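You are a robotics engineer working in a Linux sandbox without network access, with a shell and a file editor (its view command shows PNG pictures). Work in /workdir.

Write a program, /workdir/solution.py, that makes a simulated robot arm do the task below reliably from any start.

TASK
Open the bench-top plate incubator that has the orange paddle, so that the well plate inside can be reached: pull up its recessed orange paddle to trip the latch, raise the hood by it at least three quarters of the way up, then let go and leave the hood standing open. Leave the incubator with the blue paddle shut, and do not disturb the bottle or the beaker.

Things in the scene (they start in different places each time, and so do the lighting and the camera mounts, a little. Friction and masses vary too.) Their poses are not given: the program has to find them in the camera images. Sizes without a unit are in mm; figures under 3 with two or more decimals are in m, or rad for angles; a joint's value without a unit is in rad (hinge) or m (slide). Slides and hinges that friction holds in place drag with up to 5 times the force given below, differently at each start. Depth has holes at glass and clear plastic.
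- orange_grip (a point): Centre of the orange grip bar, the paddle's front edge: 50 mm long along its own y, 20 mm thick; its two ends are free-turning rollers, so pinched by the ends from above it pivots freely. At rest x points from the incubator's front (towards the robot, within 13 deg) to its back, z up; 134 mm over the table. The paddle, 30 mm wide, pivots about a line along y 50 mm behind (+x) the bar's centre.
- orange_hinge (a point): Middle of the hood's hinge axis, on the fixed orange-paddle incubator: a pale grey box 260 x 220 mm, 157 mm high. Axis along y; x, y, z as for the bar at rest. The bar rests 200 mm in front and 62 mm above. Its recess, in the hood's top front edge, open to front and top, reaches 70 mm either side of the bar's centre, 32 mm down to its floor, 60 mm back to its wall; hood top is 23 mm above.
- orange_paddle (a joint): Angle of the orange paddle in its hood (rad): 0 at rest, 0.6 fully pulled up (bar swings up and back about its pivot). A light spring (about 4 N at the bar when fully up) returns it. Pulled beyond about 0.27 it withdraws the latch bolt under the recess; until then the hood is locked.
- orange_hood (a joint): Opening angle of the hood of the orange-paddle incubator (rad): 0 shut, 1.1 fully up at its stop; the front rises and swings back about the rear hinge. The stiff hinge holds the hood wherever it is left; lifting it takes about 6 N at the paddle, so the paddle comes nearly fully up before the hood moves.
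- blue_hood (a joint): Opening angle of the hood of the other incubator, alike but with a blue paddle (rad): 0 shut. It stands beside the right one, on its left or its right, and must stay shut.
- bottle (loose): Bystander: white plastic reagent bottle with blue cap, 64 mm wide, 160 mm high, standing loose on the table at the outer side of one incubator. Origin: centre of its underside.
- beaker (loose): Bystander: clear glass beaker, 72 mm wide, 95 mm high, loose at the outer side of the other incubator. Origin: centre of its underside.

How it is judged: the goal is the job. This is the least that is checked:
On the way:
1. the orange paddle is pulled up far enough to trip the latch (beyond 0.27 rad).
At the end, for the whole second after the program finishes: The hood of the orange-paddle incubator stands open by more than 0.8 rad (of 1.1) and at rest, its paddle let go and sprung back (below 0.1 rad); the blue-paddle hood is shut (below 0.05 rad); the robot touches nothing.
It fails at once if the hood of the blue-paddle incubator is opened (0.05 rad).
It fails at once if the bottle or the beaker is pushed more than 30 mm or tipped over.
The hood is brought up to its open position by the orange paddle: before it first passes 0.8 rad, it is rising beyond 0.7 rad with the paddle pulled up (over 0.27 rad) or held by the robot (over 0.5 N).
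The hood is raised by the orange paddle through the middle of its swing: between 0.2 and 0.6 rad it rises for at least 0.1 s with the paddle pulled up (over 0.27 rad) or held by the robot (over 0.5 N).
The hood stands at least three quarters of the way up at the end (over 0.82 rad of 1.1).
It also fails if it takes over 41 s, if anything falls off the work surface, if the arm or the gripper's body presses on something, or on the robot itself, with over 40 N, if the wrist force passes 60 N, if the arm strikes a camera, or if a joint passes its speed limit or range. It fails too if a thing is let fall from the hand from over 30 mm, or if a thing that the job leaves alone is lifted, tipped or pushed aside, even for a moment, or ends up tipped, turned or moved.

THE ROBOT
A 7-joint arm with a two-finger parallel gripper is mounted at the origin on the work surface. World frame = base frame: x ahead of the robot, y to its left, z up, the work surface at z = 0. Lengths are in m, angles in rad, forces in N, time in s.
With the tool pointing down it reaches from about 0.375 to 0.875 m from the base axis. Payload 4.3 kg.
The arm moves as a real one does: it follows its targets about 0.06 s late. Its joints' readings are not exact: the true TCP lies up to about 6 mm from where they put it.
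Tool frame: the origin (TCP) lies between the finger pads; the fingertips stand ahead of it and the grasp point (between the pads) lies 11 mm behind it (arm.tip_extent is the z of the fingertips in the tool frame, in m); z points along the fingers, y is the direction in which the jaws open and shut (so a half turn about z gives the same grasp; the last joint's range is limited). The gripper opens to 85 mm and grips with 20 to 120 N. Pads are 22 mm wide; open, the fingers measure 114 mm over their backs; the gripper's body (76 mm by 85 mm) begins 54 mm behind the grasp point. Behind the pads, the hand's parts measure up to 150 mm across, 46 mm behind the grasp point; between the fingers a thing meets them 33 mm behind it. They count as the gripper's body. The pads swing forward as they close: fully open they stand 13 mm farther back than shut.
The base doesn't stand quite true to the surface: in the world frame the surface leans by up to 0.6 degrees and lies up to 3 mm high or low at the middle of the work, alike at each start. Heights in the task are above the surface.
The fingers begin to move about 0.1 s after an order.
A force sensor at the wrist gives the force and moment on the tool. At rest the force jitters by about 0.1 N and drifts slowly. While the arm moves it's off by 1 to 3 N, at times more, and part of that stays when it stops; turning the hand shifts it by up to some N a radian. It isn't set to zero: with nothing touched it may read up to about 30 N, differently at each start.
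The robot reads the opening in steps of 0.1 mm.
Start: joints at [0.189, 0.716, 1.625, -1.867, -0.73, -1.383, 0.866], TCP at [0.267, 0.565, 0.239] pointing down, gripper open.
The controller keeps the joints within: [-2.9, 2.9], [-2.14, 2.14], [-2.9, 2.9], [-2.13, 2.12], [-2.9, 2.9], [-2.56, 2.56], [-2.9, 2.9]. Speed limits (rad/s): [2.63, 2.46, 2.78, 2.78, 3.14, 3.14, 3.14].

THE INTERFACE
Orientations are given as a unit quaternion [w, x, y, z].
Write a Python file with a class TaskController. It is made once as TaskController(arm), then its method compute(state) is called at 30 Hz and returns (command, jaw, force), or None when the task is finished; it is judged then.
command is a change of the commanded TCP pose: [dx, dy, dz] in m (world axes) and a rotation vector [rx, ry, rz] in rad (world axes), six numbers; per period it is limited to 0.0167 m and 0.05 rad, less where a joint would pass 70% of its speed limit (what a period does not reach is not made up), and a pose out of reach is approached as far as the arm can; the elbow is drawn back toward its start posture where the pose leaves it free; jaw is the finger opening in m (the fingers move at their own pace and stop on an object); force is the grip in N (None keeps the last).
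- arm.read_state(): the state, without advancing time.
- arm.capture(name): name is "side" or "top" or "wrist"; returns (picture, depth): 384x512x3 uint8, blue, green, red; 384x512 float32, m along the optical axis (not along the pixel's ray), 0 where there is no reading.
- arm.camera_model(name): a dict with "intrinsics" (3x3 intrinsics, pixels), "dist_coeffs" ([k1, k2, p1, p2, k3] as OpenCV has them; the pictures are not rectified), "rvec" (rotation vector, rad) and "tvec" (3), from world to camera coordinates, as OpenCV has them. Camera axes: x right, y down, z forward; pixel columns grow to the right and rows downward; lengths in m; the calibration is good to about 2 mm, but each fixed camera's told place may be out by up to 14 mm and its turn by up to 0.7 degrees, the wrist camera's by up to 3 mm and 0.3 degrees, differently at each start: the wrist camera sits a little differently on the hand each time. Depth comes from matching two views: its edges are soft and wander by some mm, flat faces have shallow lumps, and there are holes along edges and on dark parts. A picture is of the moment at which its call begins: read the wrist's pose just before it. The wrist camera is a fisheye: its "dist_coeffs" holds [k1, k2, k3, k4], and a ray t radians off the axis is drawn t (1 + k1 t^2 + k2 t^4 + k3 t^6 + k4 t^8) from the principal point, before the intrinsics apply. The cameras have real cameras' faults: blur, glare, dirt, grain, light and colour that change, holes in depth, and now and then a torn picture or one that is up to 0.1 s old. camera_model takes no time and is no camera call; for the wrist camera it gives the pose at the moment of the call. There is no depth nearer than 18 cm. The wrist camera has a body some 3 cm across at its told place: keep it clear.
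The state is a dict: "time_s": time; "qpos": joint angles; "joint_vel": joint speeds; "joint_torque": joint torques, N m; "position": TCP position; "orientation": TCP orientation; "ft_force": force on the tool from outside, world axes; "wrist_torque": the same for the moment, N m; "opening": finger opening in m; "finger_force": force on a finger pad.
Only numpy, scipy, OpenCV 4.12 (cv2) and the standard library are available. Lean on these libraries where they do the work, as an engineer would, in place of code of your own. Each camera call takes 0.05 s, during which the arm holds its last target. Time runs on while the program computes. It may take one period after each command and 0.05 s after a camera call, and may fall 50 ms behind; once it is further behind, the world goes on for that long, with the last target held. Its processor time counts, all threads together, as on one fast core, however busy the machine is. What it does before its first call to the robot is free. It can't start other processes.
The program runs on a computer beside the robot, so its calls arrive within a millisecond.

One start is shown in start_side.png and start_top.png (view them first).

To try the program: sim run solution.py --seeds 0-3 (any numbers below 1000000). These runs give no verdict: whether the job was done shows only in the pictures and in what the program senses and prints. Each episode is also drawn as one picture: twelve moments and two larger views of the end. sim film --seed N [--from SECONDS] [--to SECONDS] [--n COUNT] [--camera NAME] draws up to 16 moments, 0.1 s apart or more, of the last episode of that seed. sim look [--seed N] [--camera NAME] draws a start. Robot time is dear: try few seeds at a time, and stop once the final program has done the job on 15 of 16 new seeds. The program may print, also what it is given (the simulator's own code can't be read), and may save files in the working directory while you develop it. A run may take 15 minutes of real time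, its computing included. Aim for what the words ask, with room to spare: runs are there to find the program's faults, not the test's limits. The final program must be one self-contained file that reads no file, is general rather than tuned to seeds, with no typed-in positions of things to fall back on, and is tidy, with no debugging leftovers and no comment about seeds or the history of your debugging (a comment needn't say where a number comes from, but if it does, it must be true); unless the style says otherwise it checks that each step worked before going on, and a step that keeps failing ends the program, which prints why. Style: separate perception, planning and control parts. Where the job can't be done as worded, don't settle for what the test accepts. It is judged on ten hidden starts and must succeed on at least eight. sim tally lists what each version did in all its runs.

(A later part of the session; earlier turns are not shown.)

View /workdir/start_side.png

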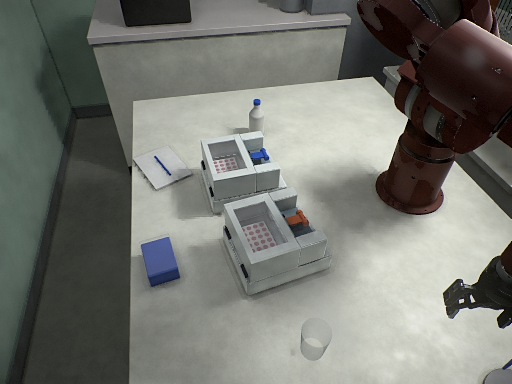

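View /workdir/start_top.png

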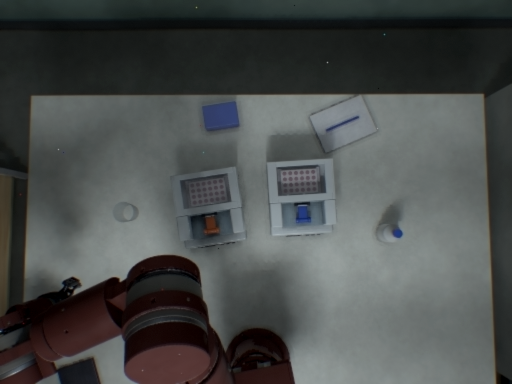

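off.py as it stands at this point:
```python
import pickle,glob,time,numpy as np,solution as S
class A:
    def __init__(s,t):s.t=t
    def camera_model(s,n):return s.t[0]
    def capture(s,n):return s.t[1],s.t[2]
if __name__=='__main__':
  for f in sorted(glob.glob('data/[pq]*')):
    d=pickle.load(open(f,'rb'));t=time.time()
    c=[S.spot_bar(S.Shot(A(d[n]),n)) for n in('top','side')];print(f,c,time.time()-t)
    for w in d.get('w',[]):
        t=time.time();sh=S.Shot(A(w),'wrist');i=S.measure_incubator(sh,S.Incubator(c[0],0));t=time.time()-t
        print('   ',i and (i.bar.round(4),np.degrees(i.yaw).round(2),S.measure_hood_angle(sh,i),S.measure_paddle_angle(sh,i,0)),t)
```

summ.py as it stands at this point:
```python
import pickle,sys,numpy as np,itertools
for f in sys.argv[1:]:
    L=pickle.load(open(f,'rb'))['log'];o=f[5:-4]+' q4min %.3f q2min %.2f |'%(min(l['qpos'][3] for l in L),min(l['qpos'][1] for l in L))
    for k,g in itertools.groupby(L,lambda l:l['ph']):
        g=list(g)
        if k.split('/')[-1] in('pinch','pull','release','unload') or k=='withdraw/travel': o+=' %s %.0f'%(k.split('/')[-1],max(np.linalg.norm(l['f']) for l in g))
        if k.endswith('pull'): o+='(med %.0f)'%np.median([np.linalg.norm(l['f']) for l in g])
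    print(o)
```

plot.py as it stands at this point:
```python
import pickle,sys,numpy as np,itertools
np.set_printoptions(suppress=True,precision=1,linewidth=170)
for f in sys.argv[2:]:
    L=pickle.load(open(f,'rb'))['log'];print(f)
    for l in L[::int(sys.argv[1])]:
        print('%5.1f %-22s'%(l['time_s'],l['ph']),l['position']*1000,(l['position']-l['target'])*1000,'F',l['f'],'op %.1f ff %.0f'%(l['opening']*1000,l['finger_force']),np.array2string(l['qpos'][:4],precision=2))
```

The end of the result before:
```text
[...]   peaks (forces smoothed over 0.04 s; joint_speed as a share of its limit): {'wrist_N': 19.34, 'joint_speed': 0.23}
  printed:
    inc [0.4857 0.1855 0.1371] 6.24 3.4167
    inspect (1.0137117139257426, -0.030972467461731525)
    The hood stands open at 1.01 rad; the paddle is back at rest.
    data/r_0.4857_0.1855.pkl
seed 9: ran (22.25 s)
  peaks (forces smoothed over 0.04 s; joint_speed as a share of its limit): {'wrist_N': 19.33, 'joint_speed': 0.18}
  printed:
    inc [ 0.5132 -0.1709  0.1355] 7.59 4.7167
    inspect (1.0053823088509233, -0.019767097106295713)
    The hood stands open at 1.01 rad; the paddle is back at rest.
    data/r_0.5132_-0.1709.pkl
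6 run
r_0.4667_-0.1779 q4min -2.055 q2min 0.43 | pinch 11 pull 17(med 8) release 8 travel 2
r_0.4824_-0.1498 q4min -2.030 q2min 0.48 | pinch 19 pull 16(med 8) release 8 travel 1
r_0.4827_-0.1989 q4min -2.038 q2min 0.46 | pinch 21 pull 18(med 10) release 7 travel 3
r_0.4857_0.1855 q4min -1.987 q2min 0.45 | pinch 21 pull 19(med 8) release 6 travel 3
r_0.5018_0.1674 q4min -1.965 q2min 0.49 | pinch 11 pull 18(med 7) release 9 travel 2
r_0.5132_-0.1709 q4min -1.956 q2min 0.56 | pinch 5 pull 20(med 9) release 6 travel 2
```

```bash
cd /workdir; cat > marg.py <<'E'
import pickle,glob,numpy as np,cv2,solution as S
from off import A
o=cv2.minMaxLoc;sc=[]
def f(m):
    r=o(m);sc.append(round(r[1],2));return r
cv2.minMaxLoc=f
ims=[]
for fn in sorted(glob.glob('data/r_*')+glob.glob('old/r_*')):
    d=pickle.load(open(fn,'rb'));sc.clear();inc=S.Incubator(*d['inc']);sh=[(s[0],S.Shot(A(s[1:]),s[0])) for s in d['shots']]
    c=[S.spot_bar(s) for n,s in sh if n!='wrist'];w=[s for n,s in sh if n=='wrist']
    m=[S.measure_incubator(s,S.Incubator(c[0],0)) for s in w[:3]]
    t=sh[0][1];uv=cv2.projectPoints(c[0][None]+[.017,0,0],t.rvec,t.tvec,t.intrinsics,t.distortion)[0].ravel().astype(int)
    hsv=cv2.cvtColor(t.colour,cv2.COLOR_BGR2HSV)[uv[1]-2:uv[1]+3,uv[0]-2:uv[0]+3].reshape(-1,3)
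    print(fn[-18:],len(c),len(w),((c[0]-inc.bar)*1e3).round(),sc,[round(float(np.degrees(i.yaw)),1) for i in m if i],np.median(hsv,0),t.orange_mask()[uv[1]-15:uv[1]+15,uv[0]-15:uv[0]+15].sum())
    ims.append(np.vstack([t.colour[130:330,156:356],w[0].colour[60:260,156:356],w[-1].colour[90:290,156:356]]))
ims=ims[:16];ims+=[ims[0]*0]*(-len(ims)%8)
cv2.imwrite('pics/a.png',np.vstack([np.hstack(ims[i:i+8]) for i in range(0,len(ims),8)]))
E
python3 marg.py; sim film --seed 9 --from 7 --to 20.5 --n 16 --camera wrist
cat solution.py hook.py > fault.py; cat >> fault.py <<'E'
_B2=TaskController
class TaskController(_B2):
    n=0
    def take_bar(s,inc,hood):
        s.n+=1
        if s.n==1 and inc.bar[1]>0: inc=Incubator(inc.bar+inc.axes@[-0.035,0,0],inc.yaw)
        yield from super().take_bar(inc,hood)
    def raise_hood(s,inc,hood):
        for i,c in enumerate(super().raise_hood(inc,hood)):
            if s.n==1 and i==150: s.hand.jaw=0.07
            yield c
E
sim run fault.py --seeds 6-7
```

View /workdir/pics/a.png

```text
0.4667_-0.1779.pkl 2 5 [-5.  5.  2.] [0.97, 0.97, 0.97] [-4.5, -4.7, -4.6] [  8. 139. 138.] 123
0.4824_-0.1498.pkl 2 5 [ 5. -3. -1.] [0.97, 0.97, 0.97] [-6.3, -6.3, -6.4] [ 11. 163. 175.] 199
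0.4827_-0.1989.pkl 2 5 [-10.  27.  -0.] [0.97, 0.97, 0.97] [12.6, 12.6, 12.6] [  9. 145.  83.] 137
_0.4857_0.1855.pkl 4 5 [10. -1. -3.] [0.97, 0.97, 0.97] [6.0, 6.2, 6.1] [ 11. 242.  39.] 49
_0.5018_0.1674.pkl 2 5 [-7. -5. -4.] [0.95, 0.94, 0.94] [-3.0, -3.0, -2.9] [ 11. 172.  97.] 160
0.5132_-0.1709.pkl 2 5 [11. 13. -2.] [0.97, 0.97, 0.97] [7.6, 7.6, 7.6] [ 12. 144. 242.] 144
0.4668_-0.1857.pkl 2 5 [ -0. -10.  -0.] [0.97, 0.97, 0.97] [2.0, 2.0, 2.0] [ 10. 149. 194.] 154
_0.4818_0.1743.pkl 2 5 [11.  6. -3.] [0.97, 0.97, 0.97] [-9.9, -9.9, -10.0] [ 11. 173. 120.] 189
0.4827_-0.1988.pkl 2 5 [-10.  27.  -0.] [0.97, 0.97, 0.97] [12.6, 12.6, 12.6] [  9. 145.  83.] 137
_0.5307_0.1878.pkl 2 5 [-11.   2.  -0.] [0.97, 0.97, 0.97] [-11.3, -11.2, -11.3] [ 10. 169. 135.] 158
picture: /workdir/pics/part_0_9.png
seed 6: ran (29.63 s)
  peaks (forces smoothed over 0.04 s; joint_speed as a share of its limit): {'wrist_N': 12.4, 'joint_speed': 0.22}
  printed:
    inc [0.5018 0.1674 0.1385] -2.98 3.25
    Attempt broken off: the jaws closed to 3 mm, which is not the bar's length.
    inspect (0.0012490076630203295, None)
    inspect (1.009718524512067, -0.027007612784759567)
    The hood stands open at 1.01 rad; the paddle is back at rest.
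    data/r_0.5018_0.1674.pkl
seed 7: ran (33.72 s)
  peaks (forces smoothed over 0.04 s; joint_speed as a share of its limit): {'wrist_N': 35.04, 'joint_speed': 0.21}
  printed:
    inc [ 0.4824 -0.1498  0.1348] -6.32 4.75
    Attempt broken off: the bar slipped out of the jaws.
    inspect (0.4786918169654726, None)
    inspect (1.0050587881588524, -0.013813476611716082)
    The hood stands open at 1.01 rad; the paddle is back at rest.
    data/r_0.4824_-0.1498.pkl
seed 6 drawn, picture: /workdir/pics/film_22_6.png
seed 7 drawn, picture: /workdir/pics/film_22_7.png
2 run
```

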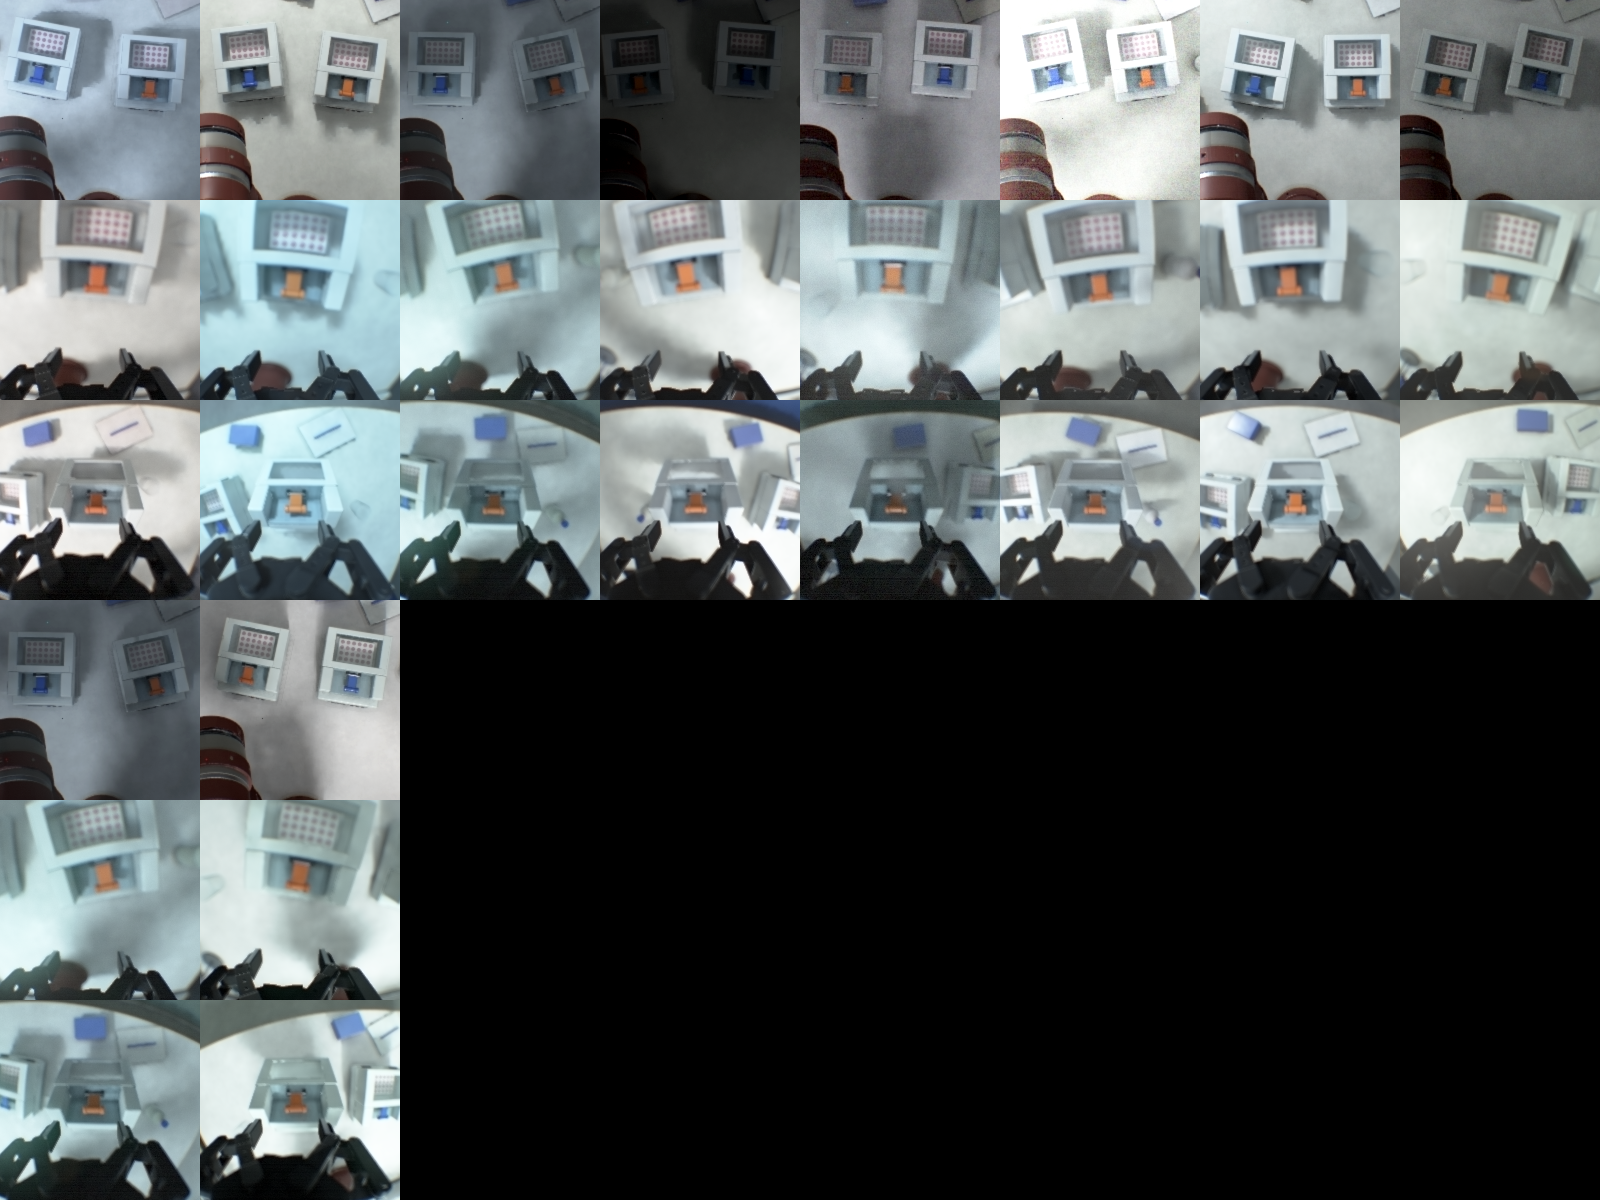

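```bash
cd /workdir; python3 summ.py data/r_0.4824_-0.1498.pkl; python3 plot.py 4 data/r_0.4824_-0.1498.pkl | awk '$1>13 && $1<28' | cut -c1-125; cat > dbg.py <<'E'
import pickle,numpy as np,cv2,solution as S
from off import A
ims=[]
for fn,k,h in (('data/r_0.4857_0.1855.pkl',0,0),('data/r_0.4824_-0.1498.pkl',6,.479),('data/r_0.5018_0.1674.pkl',6,0)):
    d=pickle.load(open(fn,'rb'));s=d['shots'][k];s=S.Shot(A(s[1:]),s[0]);inc=S.Incubator(*d['inc'])
    m=s.orange_mask();l=inc.in_hood_frame(s.cloud(m),h)-S.BAR_AT_REST;print(m.sum(),len(l),(abs(l[:,0])<.015).sum())
    c=s.colour.copy();c[m]=(0,255,0)
    ims.append(np.vstack([c,cv2.applyColorMap(np.clip(s.depth*(150 if k==0 else 600),0,255).astype('u1'),cv2.COLORMAP_TURBO)]))
cv2.imwrite('pics/a.png',np.hstack(ims))
E
python3 dbg.py
```

View /workdir/pics/a.png

View /workdir/pics/part_0_9.png

```text
r_0.4824_-0.1498 q4min -2.030 q2min 0.48 | pinch 19 release 1 travel 1 pinch 12 release 6 travel 2
 13.1 open_hood/raise_hood   [ 486.9 -151.9  151.2] [-0.5  0.3 -0.4] F [-2.6  4.1 -3.4] op 49.0 ff 62 [-1.13  0.75  1.42 -1.9
 13.2 open_hood/raise_hood   [ 487.4 -151.8  151.9] [-0.8  0.5 -1.3] F [-1.8 -0.6 -7.1] op 49.0 ff 63 [-1.13  0.75  1.42 -1.9
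 13.3 open_hood/raise_hood   [ 488.5 -151.9  154.1] [-1.2  0.5 -1.7] F [-2.2 -2.  -7.3] op 49.0 ff 63 [-1.13  0.74  1.42 -1.9
 13.4 open_hood/raise_hood   [ 490.  -152.2  157.2] [-1.5  0.5 -2.1] F [-3.4 -0.6 -6.3] op 49.0 ff 63 [-1.13  0.74  1.43 -1.9
 13.6 open_hood/raise_hood   [ 492.1 -152.5  161.1] [-1.7  0.5 -2.3] F [-4.  -0.3 -6.3] op 49.0 ff 63 [-1.13  0.73  1.43 -1.9
 13.7 open_hood/raise_hood   [ 494.5 -152.8  165.3] [-1.6  0.4 -2.1] F [-5.9  0.2 -5.7] op 49.0 ff 63 [-1.14  0.72  1.44 -1.9
 13.8 open_hood/raise_hood   [ 496.8 -153.2  169.4] [-1.8  0.3 -2. ] F [-5.6  0.3 -5.3] op 49.0 ff 63 [-1.14  0.72  1.45 -1.9
 14.0 open_hood/raise_hood   [ 499.2 -153.5  173.3] [-1.8  0.3 -2. ] F [-5.5 -0.  -5.4] op 49.0 ff 63 [-1.14  0.71  1.45 -1.9
 14.1 open_hood/raise_hood   [ 501.7 -153.8  177.2] [-1.9  0.3 -2. ] F [-5.8 -0.2 -4.9] op 49.0 ff 63 [-1.15  0.71  1.46 -1.9
 14.2 open_hood/raise_hood   [ 504.3 -154.1  181.1] [-2.   0.3 -1.9] F [-6.  -1.1 -4.7] op 49.0 ff 63 [-1.15  0.7   1.46 -1.9
 14.4 open_hood/raise_hood   [ 507.  -154.5  184.8] [-2.1  0.2 -1.9] F [-5.4 -0.8 -5. ] op 49.0 ff 63 [-1.15  0.7   1.47 -1.9
 14.5 open_hood/raise_hood   [ 509.8 -154.9  188.6] [-2.1  0.2 -1.8] F [-5.9 -1.  -4.9] op 49.0 ff 63 [-1.15  0.69  1.47 -1.9
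 14.7 open_hood/raise_hood   [ 512.6 -155.2  192.2] [-2.2  0.2 -1.8] F [-6.2 -1.3 -4.8] op 49.0 ff 63 [-1.16  0.69  1.48 -1.9
 14.8 open_hood/raise_hood   [ 515.5 -155.6  195.8] [-2.3  0.2 -1.7] F [-6.1 -1.4 -4.4] op 49.0 ff 63 [-1.16  0.69  1.48 -1.9
 14.9 open_hood/raise_hood   [ 518.5 -156.   199.4] [-2.4  0.2 -1.7] F [-5.8 -1.5 -3.4] op 49.0 ff 63 [-1.16  0.69  1.49 -1.9
 15.1 open_hood/raise_hood   [ 521.5 -156.4  202.8] [-2.5  0.2 -1.6] F [-5.3 -2.5 -4.2] op 49.0 ff 63 [-1.16  0.68  1.49 -1.9
 15.2 open_hood/raise_hood   [ 524.6 -156.7  206.2] [-2.6  0.3 -1.6] F [-3.8 -4.2 -6.2] op 49.0 ff 63 [-1.16  0.68  1.5  -1.9
 15.3 open_hood/raise_hood   [ 527.6 -157.1  209.4] [-2.9  0.6 -1.5] F [-2.  -7.3 -7.6] op 49.0 ff 63 [-1.16  0.68  1.5  -1.9
 15.4 open_hood/raise_hood   [ 530.6 -157.4  212.5] [-3.4  0.9 -1.5] F [ -0.7  -9.6 -10.5] op 49.0 ff 63 [-1.17  0.68  1.51 -
 15.6 open_hood/raise_hood   [ 533.8 -157.8  215.4] [-3.8  1.2 -1.5] F [-2.4 -9.2 -9.2] op 48.9 ff 64 [-1.17  0.68  1.51 -1.8
 15.7 open_hood/raise_hood   [ 537.2 -158.3  218.5] [-4.   1.3 -1.4] F [-3.6 -7.8 -6.9] op 48.9 ff 64 [-1.17  0.68  1.52 -1.8
 15.8 open_hood/raise_hood   [ 540.7 -158.8  221.5] [-4.1  1.4 -1.3] F [-4.8 -5.9 -5.2] op 48.9 ff 64 [-1.17  0.68  1.52 -1.8
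 16.0 open_hood/raise_hood   [ 544.4 -159.4  224.7] [-4.   1.4 -1. ] F [-5.  -5.2 -5.4] op 48.9 ff 64 [-1.17  0.68  1.53 -1.8
 16.1 open_hood/raise_hood   [ 548.2 -159.9  227.8] [-3.9  1.5 -0.6] F [-3.3 -4.3 -7. ] op 48.9 ff 64 [-1.17  0.68  1.53 -1.8
 16.2 open_hood/raise_hood   [ 552.4 -160.6  231. ] [-3.5  1.3 -0. ] F [-0.6 -0.2 -0.1] op 52.5 ff 0 [-1.17  0.68  1.53 -1.85
 16.4 withdraw/travel        [ 556.8 -161.7  233.7] [0.9 0.1 2.5] F [ 0.1 -0.3  0.5] op 69.6 ff 0 [-1.17  0.68  1.54 -1.84]
 16.5 withdraw/travel        [ 556.8 -161.3  233.4] [ 0.9  0.6 -3. ] F [ 0.1 -0.1  0.1] op 72.0 ff 0 [-1.17  0.68  1.54 -1.84
 16.6 withdraw/travel        [ 555.5 -162.3  237.1] [ -0.5  -0.4 -11.1] F [ 0.   0.1 -0.1] op 72.0 ff 0 [-1.17  0.68  1.55 -1
 16.8 withdraw/travel        [ 555.3 -161.1  251.1] [ -0.6   0.7 -12.7] F [ 0.1 -0.2 -0.7] op 72.0 ff 0 [-1.18  0.67  1.57 -1
 16.9 withdraw/travel        [ 556.9 -161.7  270.4] [ 1.   0.2 -9.2] F [-0.8 -0.   0.6] op 72.0 ff 0 [-1.19  0.65  1.59 -1.79
 17.1 withdraw/travel        [ 556.5 -162.1  286.5] [ 0.6 -0.2 -8.7] F [-0.1  0.4 -0. ] op 72.0 ff 0 [-1.2   0.63  1.6  -1.77
 17.2 withdraw/travel        [ 555.8 -161.9  301. ] [-0.1  0.  -9.8] F [ 0.2 -0.4  1. ] op 72.0 ff 0 [-1.21  0.61  1.62 -1.75
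 17.3 withdraw/travel        [ 555.9 -161.7  316.3] [  0.    0.2 -10.2] F [ 0.4 -0.5  0.6] op 72.0 ff 0 [-1.21  0.6   1.63 -1
 17.4 withdraw/travel        [ 556.  -161.6  332.1] [  0.1   0.3 -10. ] F [-0.1 -0.7 -0.1] op 72.0 ff 0 [-1.22  0.59  1.64 -1
 17.6 withdraw/travel        [ 555.9 -161.7  347.8] [-0.   0.2 -9.6] F [-0.2 -0.3 -0. ] op 72.0 ff 0 [-1.22  0.57  1.65 -1.67
 17.7 withdraw/travel        [ 556.2 -161.6  362.7] [ 0.3  0.3 -4.9] F [ 0.1 -0.2  0.2] op 72.0 ff 0 [-1.23  0.56  1.66 -1.64
 17.9 withdraw/travel        [ 556.9 -161.5  371.5] [1.  0.4 0.5] F [-0.2  0.  -0.1] op 72.0 ff 0 [-1.23  0.56  1.67 -1.62]
 18.0 withdraw/wait          [ 556.6 -161.6  372.6] [0.7 0.3 1.6] F [-0.2 -0.1  0.2] op 72.0 ff 0 [-1.23  0.56  1.67 -1.62]
 18.1 withdraw/wait          [ 556.6 -161.6  372.7] [0.7 0.2 1.6] F [-0.3 -0.   0.1] op 72.0 ff 0 [-1.23  0.56  1.67 -1.62]
 18.4 take_bar/travel        [ 556.5 -161.2  372.5] [0.7 0.7 1.7] F [-0.4 -0.   0.2] op 72.0 ff 0 [-1.23  0.56  1.67 -1.62]
 18.5 take_bar/travel        [ 555.9 -161.4  371.6] [1.3 0.2 5.9] F [-0.  -0.   0.7] op 72.0 ff 0 [-1.23  0.56  1.67 -1.62]
 18.6 take_bar/travel        [ 553.1 -160.7  364.8] [ 1.3  0.  11. ] F [ 0.3 -0.3  0.1] op 72.0 ff 0 [-1.23  0.56  1.67 -1.64
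 18.8 take_bar/travel        [ 550.5 -159.4  349.9] [ 2.3  0.4 11.6] F [ 0.3 -0.7  0.2] op 72.0 ff 0 [-1.24  0.57  1.67 -1.68
 18.9 take_bar/travel        [ 546.  -157.9  333.5] [ 1.5  0.9 10.5] F [-0.1  0.3  0.8] op 72.0 ff 0 [-1.25  0.58  1.67 -1.72
 19.0 take_bar/travel        [ 543.  -157.2  318.3] [ 2.3  0.6 10.8] F [ 0.6  0.3 -0.5] op 72.0 ff 0 [-1.25  0.58  1.67 -1.76
 19.1 take_bar/travel        [ 539.6 -157.1  302.9] [ 2.5 -0.3 10.8] F [ 1.  -0.8 -0.1] op 72.0 ff 0 [-1.25  0.59  1.66 -1.79
 19.3 take_bar/travel        [ 535.8 -156.1  287.3] [ 2.1 -0.2  9.8] F [-0.3 -0.9 -0.1] op 72.0 ff 0 [-1.25  0.6   1.66 -1.83
 19.4 take_bar/travel        [ 532.  -155.6  273.4] [ 0.3 -0.3  4.4] F [-0.6 -0.7 -0.4] op 72.0 ff 0 [-1.25  0.62  1.65 -1.86
 19.6 take_bar/arrive        [ 530.  -155.6  266.6] [-1.2 -0.4 -0.5] F [-0.3 -0.1 -0.5] op 72.0 ff 0 [-1.25  0.62  1.65 -1.87
 19.7 take_bar/arrive        [ 530.2 -155.6  266.3] [-1.  -0.4 -0.8] F [-0.2 -0.  -0. ] op 72.0 ff 0 [-1.25  0.62  1.65 -1.87
 19.8 take_bar/zero_force    [ 530.2 -155.6  266.3] [-1.  -0.4 -0.8] F [-0.2 -0.   0.1] op 72.0 ff 0 [-1.25  0.62  1.65 -1.87
 19.9 take_bar/zero_force    [ 530.6 -155.6  266.5] [-0.6 -0.4 -0.6] F [-0.4 -0.1  0.2] op 72.0 ff 0 [-1.25  0.62  1.65 -1.87
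 20.1 take_bar/travel        [ 531.3 -154.8  267.1] [0.1 0.4 3.5] F [0.  0.2 0.4] op 72.0 ff 0 [-1.25  0.62  1.65 -1.87]
 20.2 take_bar/travel        [ 532.8 -156.2  265.3] [ 1.6 -1.   8.3] F [0.5 0.7 0.8] op 72.0 ff 0 [-1.25  0.63  1.65 -1.88]
 20.4 take_bar/travel        [ 532.8 -156.   257.1] [ 1.6 -0.8  6.7] F [-0.2  0.3  0.2] op 72.0 ff 0 [-1.25  0.64  1.64 -1.89
 20.5 take_bar/travel        [ 530.5 -155.9  248.1] [-0.7 -0.7  4.4] F [-0.3 -0.3  0.2] op 72.0 ff 0 [-1.24  0.65  1.63 -1.9 
 20.6 take_bar/travel        [ 531.1 -155.2  241.8] [-0.1  0.   4.7] F [ 0.2 -0.7  0. ] op 72.0 ff 0 [-1.24  0.66  1.63 -1.91
 20.8 take_bar/travel        [ 531.6 -154.8  235.7] [0.4 0.4 5.2] F [ 0.3 -0.1  0.3] op 72.0 ff 0 [-1.23  0.67  1.62 -1.92]
 20.9 take_bar/travel        [ 531.3 -154.9  228.8] [0.1 0.3 4.9] F [0.  0.1 0.4] op 72.0 ff 0 [-1.23  0.67  1.61 -1.93]
 21.0 take_bar/travel        [ 531.1 -155.   222. ] [-0.   0.2  4.7] F [0.2 0.3 0.1] op 72.0 ff 0 [-1.22  0.68  1.6  -1.93]
 21.1 take_bar/travel        [ 531.2 -155.   215.4] [0.1 0.2 4.8] F [ 0.4 -0.4  0. ] op 72.0 ff 0 [-1.22  0.69  1.6  -1.94]
 21.3 take_bar/travel        [ 531.2 -155.   209. ] [-0.   0.2  1.8] F [ 0.5 -0.  -0.4] op 72.0 ff 0 [-1.21  0.7   1.59 -1.95
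 21.4 take_bar/arrive        [ 530.6 -154.9  206.1] [-0.6  0.3 -1. ] F [ 0.3 -0.1  0.2] op 72.0 ff 0 [-1.21  0.71  1.59 -1.95
 21.6 take_bar/zero_force    [ 530.6 -154.9  206.1] [-0.6  0.3 -1. ] F [ 0.2 -0.1  0.1] op 72.0 ff 0 [-1.21  0.71  1.59 -1.95
 21.7 take_bar/zero_force    [ 530.5 -154.8  206.1] [-0.6  0.3 -1. ] F [ 0.2 -0.1  0.3] op 72.0 ff 0 [-1.21  0.71  1.59 -1.95
 21.8 take_bar/pinch         [ 530.6 -154.8  206.1] [-0.6  0.3 -1. ] F [ 0.  -0.  -0.1] op 72.0 ff 0 [-1.21  0.71  1.59 -1.95
 21.9 take_bar/pinch         [ 530.8 -154.5  206.4] [-0.4  0.7 -0.7] F [-0.1  0.2 -0.2] op 68.2 ff 0 [-1.21  0.71  1.59 -1.95
 22.1 take_bar/pinch         [ 531.2 -154.1  206.9] [ 0.   1.1 -0.2] F [ 0. -0. -0.] op 62.9 ff 0 [-1.21  0.7   1.59 -1.95]
 22.2 take_bar/pinch         [ 531.3 -154.   207.1] [ 0.1  1.2 -0. ] F [-0.   0.1 -0. ] op 60.2 ff 0 [-1.21  0.7   1.59 -1.95
 22.4 take_bar/pinch         [ 531.4 -153.9  207.1] [0.2 1.3 0. ] F [ 0.   0.1 -0.1] op 58.5 ff 0 [-1.21  0.7   1.59 -1.95]
 22.5 take_bar/pinch         [ 531.3 -154.   207.2] [0.2 1.3 0.1] F [-0.3 -6.4  2. ] op 57.0 ff 3 [-1.21  0.7   1.59 -1.95]
 22.6 take_bar/pinch         [ 531.  -154.6  207.2] [-0.2  0.8  0.1] F [ 1.1 -7.9  2.4] op 55.4 ff 4 [-1.21  0.7   1.59 -1.95
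 22.8 take_bar/pinch         [ 530.6 -155.2  207.3] [-0.7  0.6  0.2] F [  1.3 -11.6   1.7] op 53.9 ff 6 [-1.21  0.7   1.59 -1
 22.9 take_bar/pinch         [ 530.5 -155.4  207.3] [-0.8  0.7  0.2] F [ 2.6 -8.2  0.7] op 53.8 ff 4 [-1.21  0.7   1.59 -1.95
 23.0 take_bar/pinch         [ 530.5 -155.5  207.3] [-0.9  0.8  0.2] F [  1.3 -10.1   1.3] op 53.5 ff 5 [-1.21  0.7   1.59 -1
 23.1 take_bar/pinch         [ 530.4 -156.2  207.4] [-1.1  0.4  0.3] F [ 1.6 -8.6  1.6] op 52.2 ff 4 [-1.22  0.7   1.59 -1.95
 23.3 take_bar/pinch         [ 530.6 -156.3  207.5] [-0.9  0.5  0.4] F [-1.6 -6.3  0.3] op 52.2 ff 3 [-1.22  0.7   1.59 -1.95
 23.4 take_bar/pinch         [ 530.4 -156.8  207.6] [-1.1  0.2  0.5] F [  0.4 -11.5   2.1] op 50.7 ff 6 [-1.22  0.7   1.59 -1
 23.6 take_bar/pinch         [ 530.5 -157.   207.7] [-0.9  0.3  0.6] F [-1.3 -7.6  1. ] op 50.7 ff 4 [-1.22  0.7   1.59 -1.95
 23.7 take_bar/pinch         [ 530.3 -157.3  207.8] [-1.   0.3  0.7] F [ 1.3 -9.5  1.5] op 49.7 ff 19 [-1.22  0.7   1.59 -1.9
 23.8 take_bar/pinch         [ 530.4 -157.3  207.9] [-1.1  0.5  0.8] F [ 1.2 -7.7  0.5] op 49.7 ff 19 [-1.22  0.7   1.59 -1.9
 23.9 take_bar/pinch         [ 530.4 -157.4  207.9] [-1.   0.6  0.8] F [-2.  -5.1  1.3] op 49.7 ff 21 [-1.22  0.7   1.59 -1.9
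 24.1 take_bar/pinch         [ 530.5 -157.5  208. ] [-0.9  0.7  0.9] F [-2.6 -4.5  1. ] op 49.6 ff 26 [-1.22  0.7   1.59 -1.9
 24.2 take_bar/pinch         [ 530.5 -157.5  208.1] [-0.7  0.8  1. ] F [-3.5 -3.2  1.6] op 49.3 ff 41 [-1.22  0.7   1.59 -1.9
 24.4 take_bar/pinch         [ 530.6 -157.6  208.2] [-0.6  0.7  1.1] F [-5.5 -0.7  1.7] op 49.1 ff 56 [-1.22  0.7   1.59 -1.9
 24.5 open_hood/raise_hood   [ 530.5 -157.6  207.9] [-0.6  0.6  0.5] F [-8.5  0.8  7.4] op 49.0 ff 63 [-1.22  0.71  1.59 -1.9
 24.6 open_hood/raise_hood   [ 530.5 -157.7  208.2] [-0.9  0.6 -0.6] F [-6.6  1.2  2.7] op 49.0 ff 62 [-1.22  0.71  1.59 -1.9
 24.8 open_hood/raise_hood   [ 531.2 -158.   209.3] [-1.2  0.3 -1.7] F [-11.    7.6   4.2] op 49.0 ff 62 [-1.22  0.71  1.59 -
 24.9 open_hood/raise_hood   [ 532.5 -158.3  211.4] [-1.  -0.3 -2.1] F [-13.5  12.1   6.6] op 49.0 ff 63 [-1.22  0.71  1.6  -
 25.0 open_hood/raise_hood   [ 533.8 -158.5  213.6] [-1.  -0.5 -2.3] F [-10.2  11.    5. ] op 49.0 ff 63 [-1.22  0.71  1.6  -
 25.1 open_hood/raise_hood   [ 535.3 -158.8  215.7] [-1.  -1.  -2.4] F [-7.5 13.8  3.6] op 49.0 ff 63 [-1.22  0.71  1.6  -1.9
 25.3 open_hood/raise_hood   [ 536.9 -159.   217.8] [-1.1 -1.6 -2.4] F [-4.7 15.5  2.1] op 49.0 ff 63 [-1.22  0.71  1.6  -1.9
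 25.4 open_hood/raise_hood   [ 538.8 -159.2  220. ] [-1.  -2.  -2.1] F [-2.  11.8 -0.6] op 49.0 ff 62 [-1.22  0.71  1.6  -1.9
 25.6 open_hood/raise_hood   [ 540.9 -159.2  222.3] [-1.1 -1.9 -1.6] F [ 3.   3.8 -7.6] op 49.0 ff 63 [-1.21  0.71  1.6  -1.9
 25.7 open_hood/raise_hood   [ 543.3 -159.1  224.7] [-1.  -1.5 -0.3] F [ 12.5  -8.6 -22.1] op 48.9 ff 65 [-1.21  0.71  1.6  -
 25.8 open_hood/raise_hood   [ 546.2 -159.4  226.9] [-0.8 -1.2  1.2] F [ 11.2 -10.5 -25.2] op 48.9 ff 67 [-1.21  0.71  1.6  -
 25.9 open_hood/raise_hood   [ 548.  -159.7  227.8] [-1.5 -1.   1.1] F [  0.8  -6.5 -11.1] op 48.9 ff 68 [-1.2   0.71  1.6  -
 26.1 open_hood/raise_hood   [ 549.6 -160.   228.6] [-1.3 -0.9  1.3] F [-4.5 -5.4 -2.2] op 48.9 ff 69 [-1.2   0.71  1.6  -1.8
 26.2 open_hood/raise_hood   [ 550.9 -160.2  229.4] [-0.4 -0.9  1.8] F [-4.4 -5.1 -3.1] op 48.9 ff 69 [-1.19  0.72  1.6  -1.8
 26.4 open_hood/raise_hood   [ 551.2 -160.3  229.6] [-0.5 -0.8  1.6] F [-4.3 -3.8 -3.2] op 48.9 ff 69 [-1.19  0.72  1.6  -1.8
 26.5 open_hood/raise_hood   [ 551.3 -160.3  229.7] [-1.7 -0.6  0.8] F [-4.1 -2.1 -6.4] op 48.9 ff 69 [-1.19  0.72  1.6  -1.8
 26.6 open_hood/raise_hood   [ 552.8 -160.5  230.7] [-2.3 -0.6  0.2] F [-8.7 -2.1  0.6] op 48.9 ff 69 [-1.19  0.72  1.6  -1.8
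 26.8 open_hood/raise_hood   [ 554.9 -160.8  232.2] [-3.  -0.5 -0.5] F [-10.2  -0.8   2.7] op 48.9 ff 70 [-1.19  0.72  1.6  -
 26.9 open_hood/raise_hood   [ 557.5 -161.3  234. ] [-4.  -0.6 -1.4] F [-10.9   2.5   5.1] op 48.9 ff 70 [-1.19  0.72  1.6  -
 27.0 open_hood/raise_hood   [ 561.  -161.8  236.4] [-4.2 -0.8 -1.9] F [-11.6   5.    6.3] op 48.9 ff 70 [-1.19  0.72  1.6  -
 27.1 open_hood/raise_hood   [ 564.5 -162.3  238.7] [-4.4 -1.  -2.2] F [-11.3   5.6   7. ] op 48.9 ff 70 [-1.19  0.72  1.6  -
 27.3 open_hood/raise_hood   [ 568.3 -162.8  241.2] [-4.5 -1.1 -2.4] F [-8.7  3.9  3. ] op 48.9 ff 70 [-1.18  0.72  1.6  -1.8
 27.4 open_hood/raise_hood   [ 572.5 -163.3  243.8] [-4.3 -1.2 -2.1] F [-6.6  2.9 -0.7] op 48.9 ff 70 [-1.18  0.72  1.6  -1.8
 27.6 open_hood/raise_hood   [ 576.7 -163.8  246.3] [-4.2 -1.3 -1.7] F [-3.7  1.1 -5.9] op 48.9 ff 69 [-1.18  0.72  1.6  -1.8
 27.7 open_hood/raise_hood   [ 581.4 -164.2  249. ] [-3.7 -1.3 -0.9] F [ -1.2  -3.8 -11.7] op 48.9 ff 68 [-1.17  0.72  1.6  -
 27.8 open_hood/raise_hood   [ 586.1 -164.6  251.3] [-3.3 -0.9 -0.3] F [ -3.4 -10.5  -8.9] op 48.9 ff 68 [-1.17  0.72  1.6  -
 27.9 open_hood/raise_hood   [ 590.3 -165.1  253.3] [-3.2 -0.5 -0.1] F [ -5.2 -12.4  -6.6] op 48.9 ff 69 [-1.17  0.72  1.6  -
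68 57 6
2 1 1
701 198 15
```

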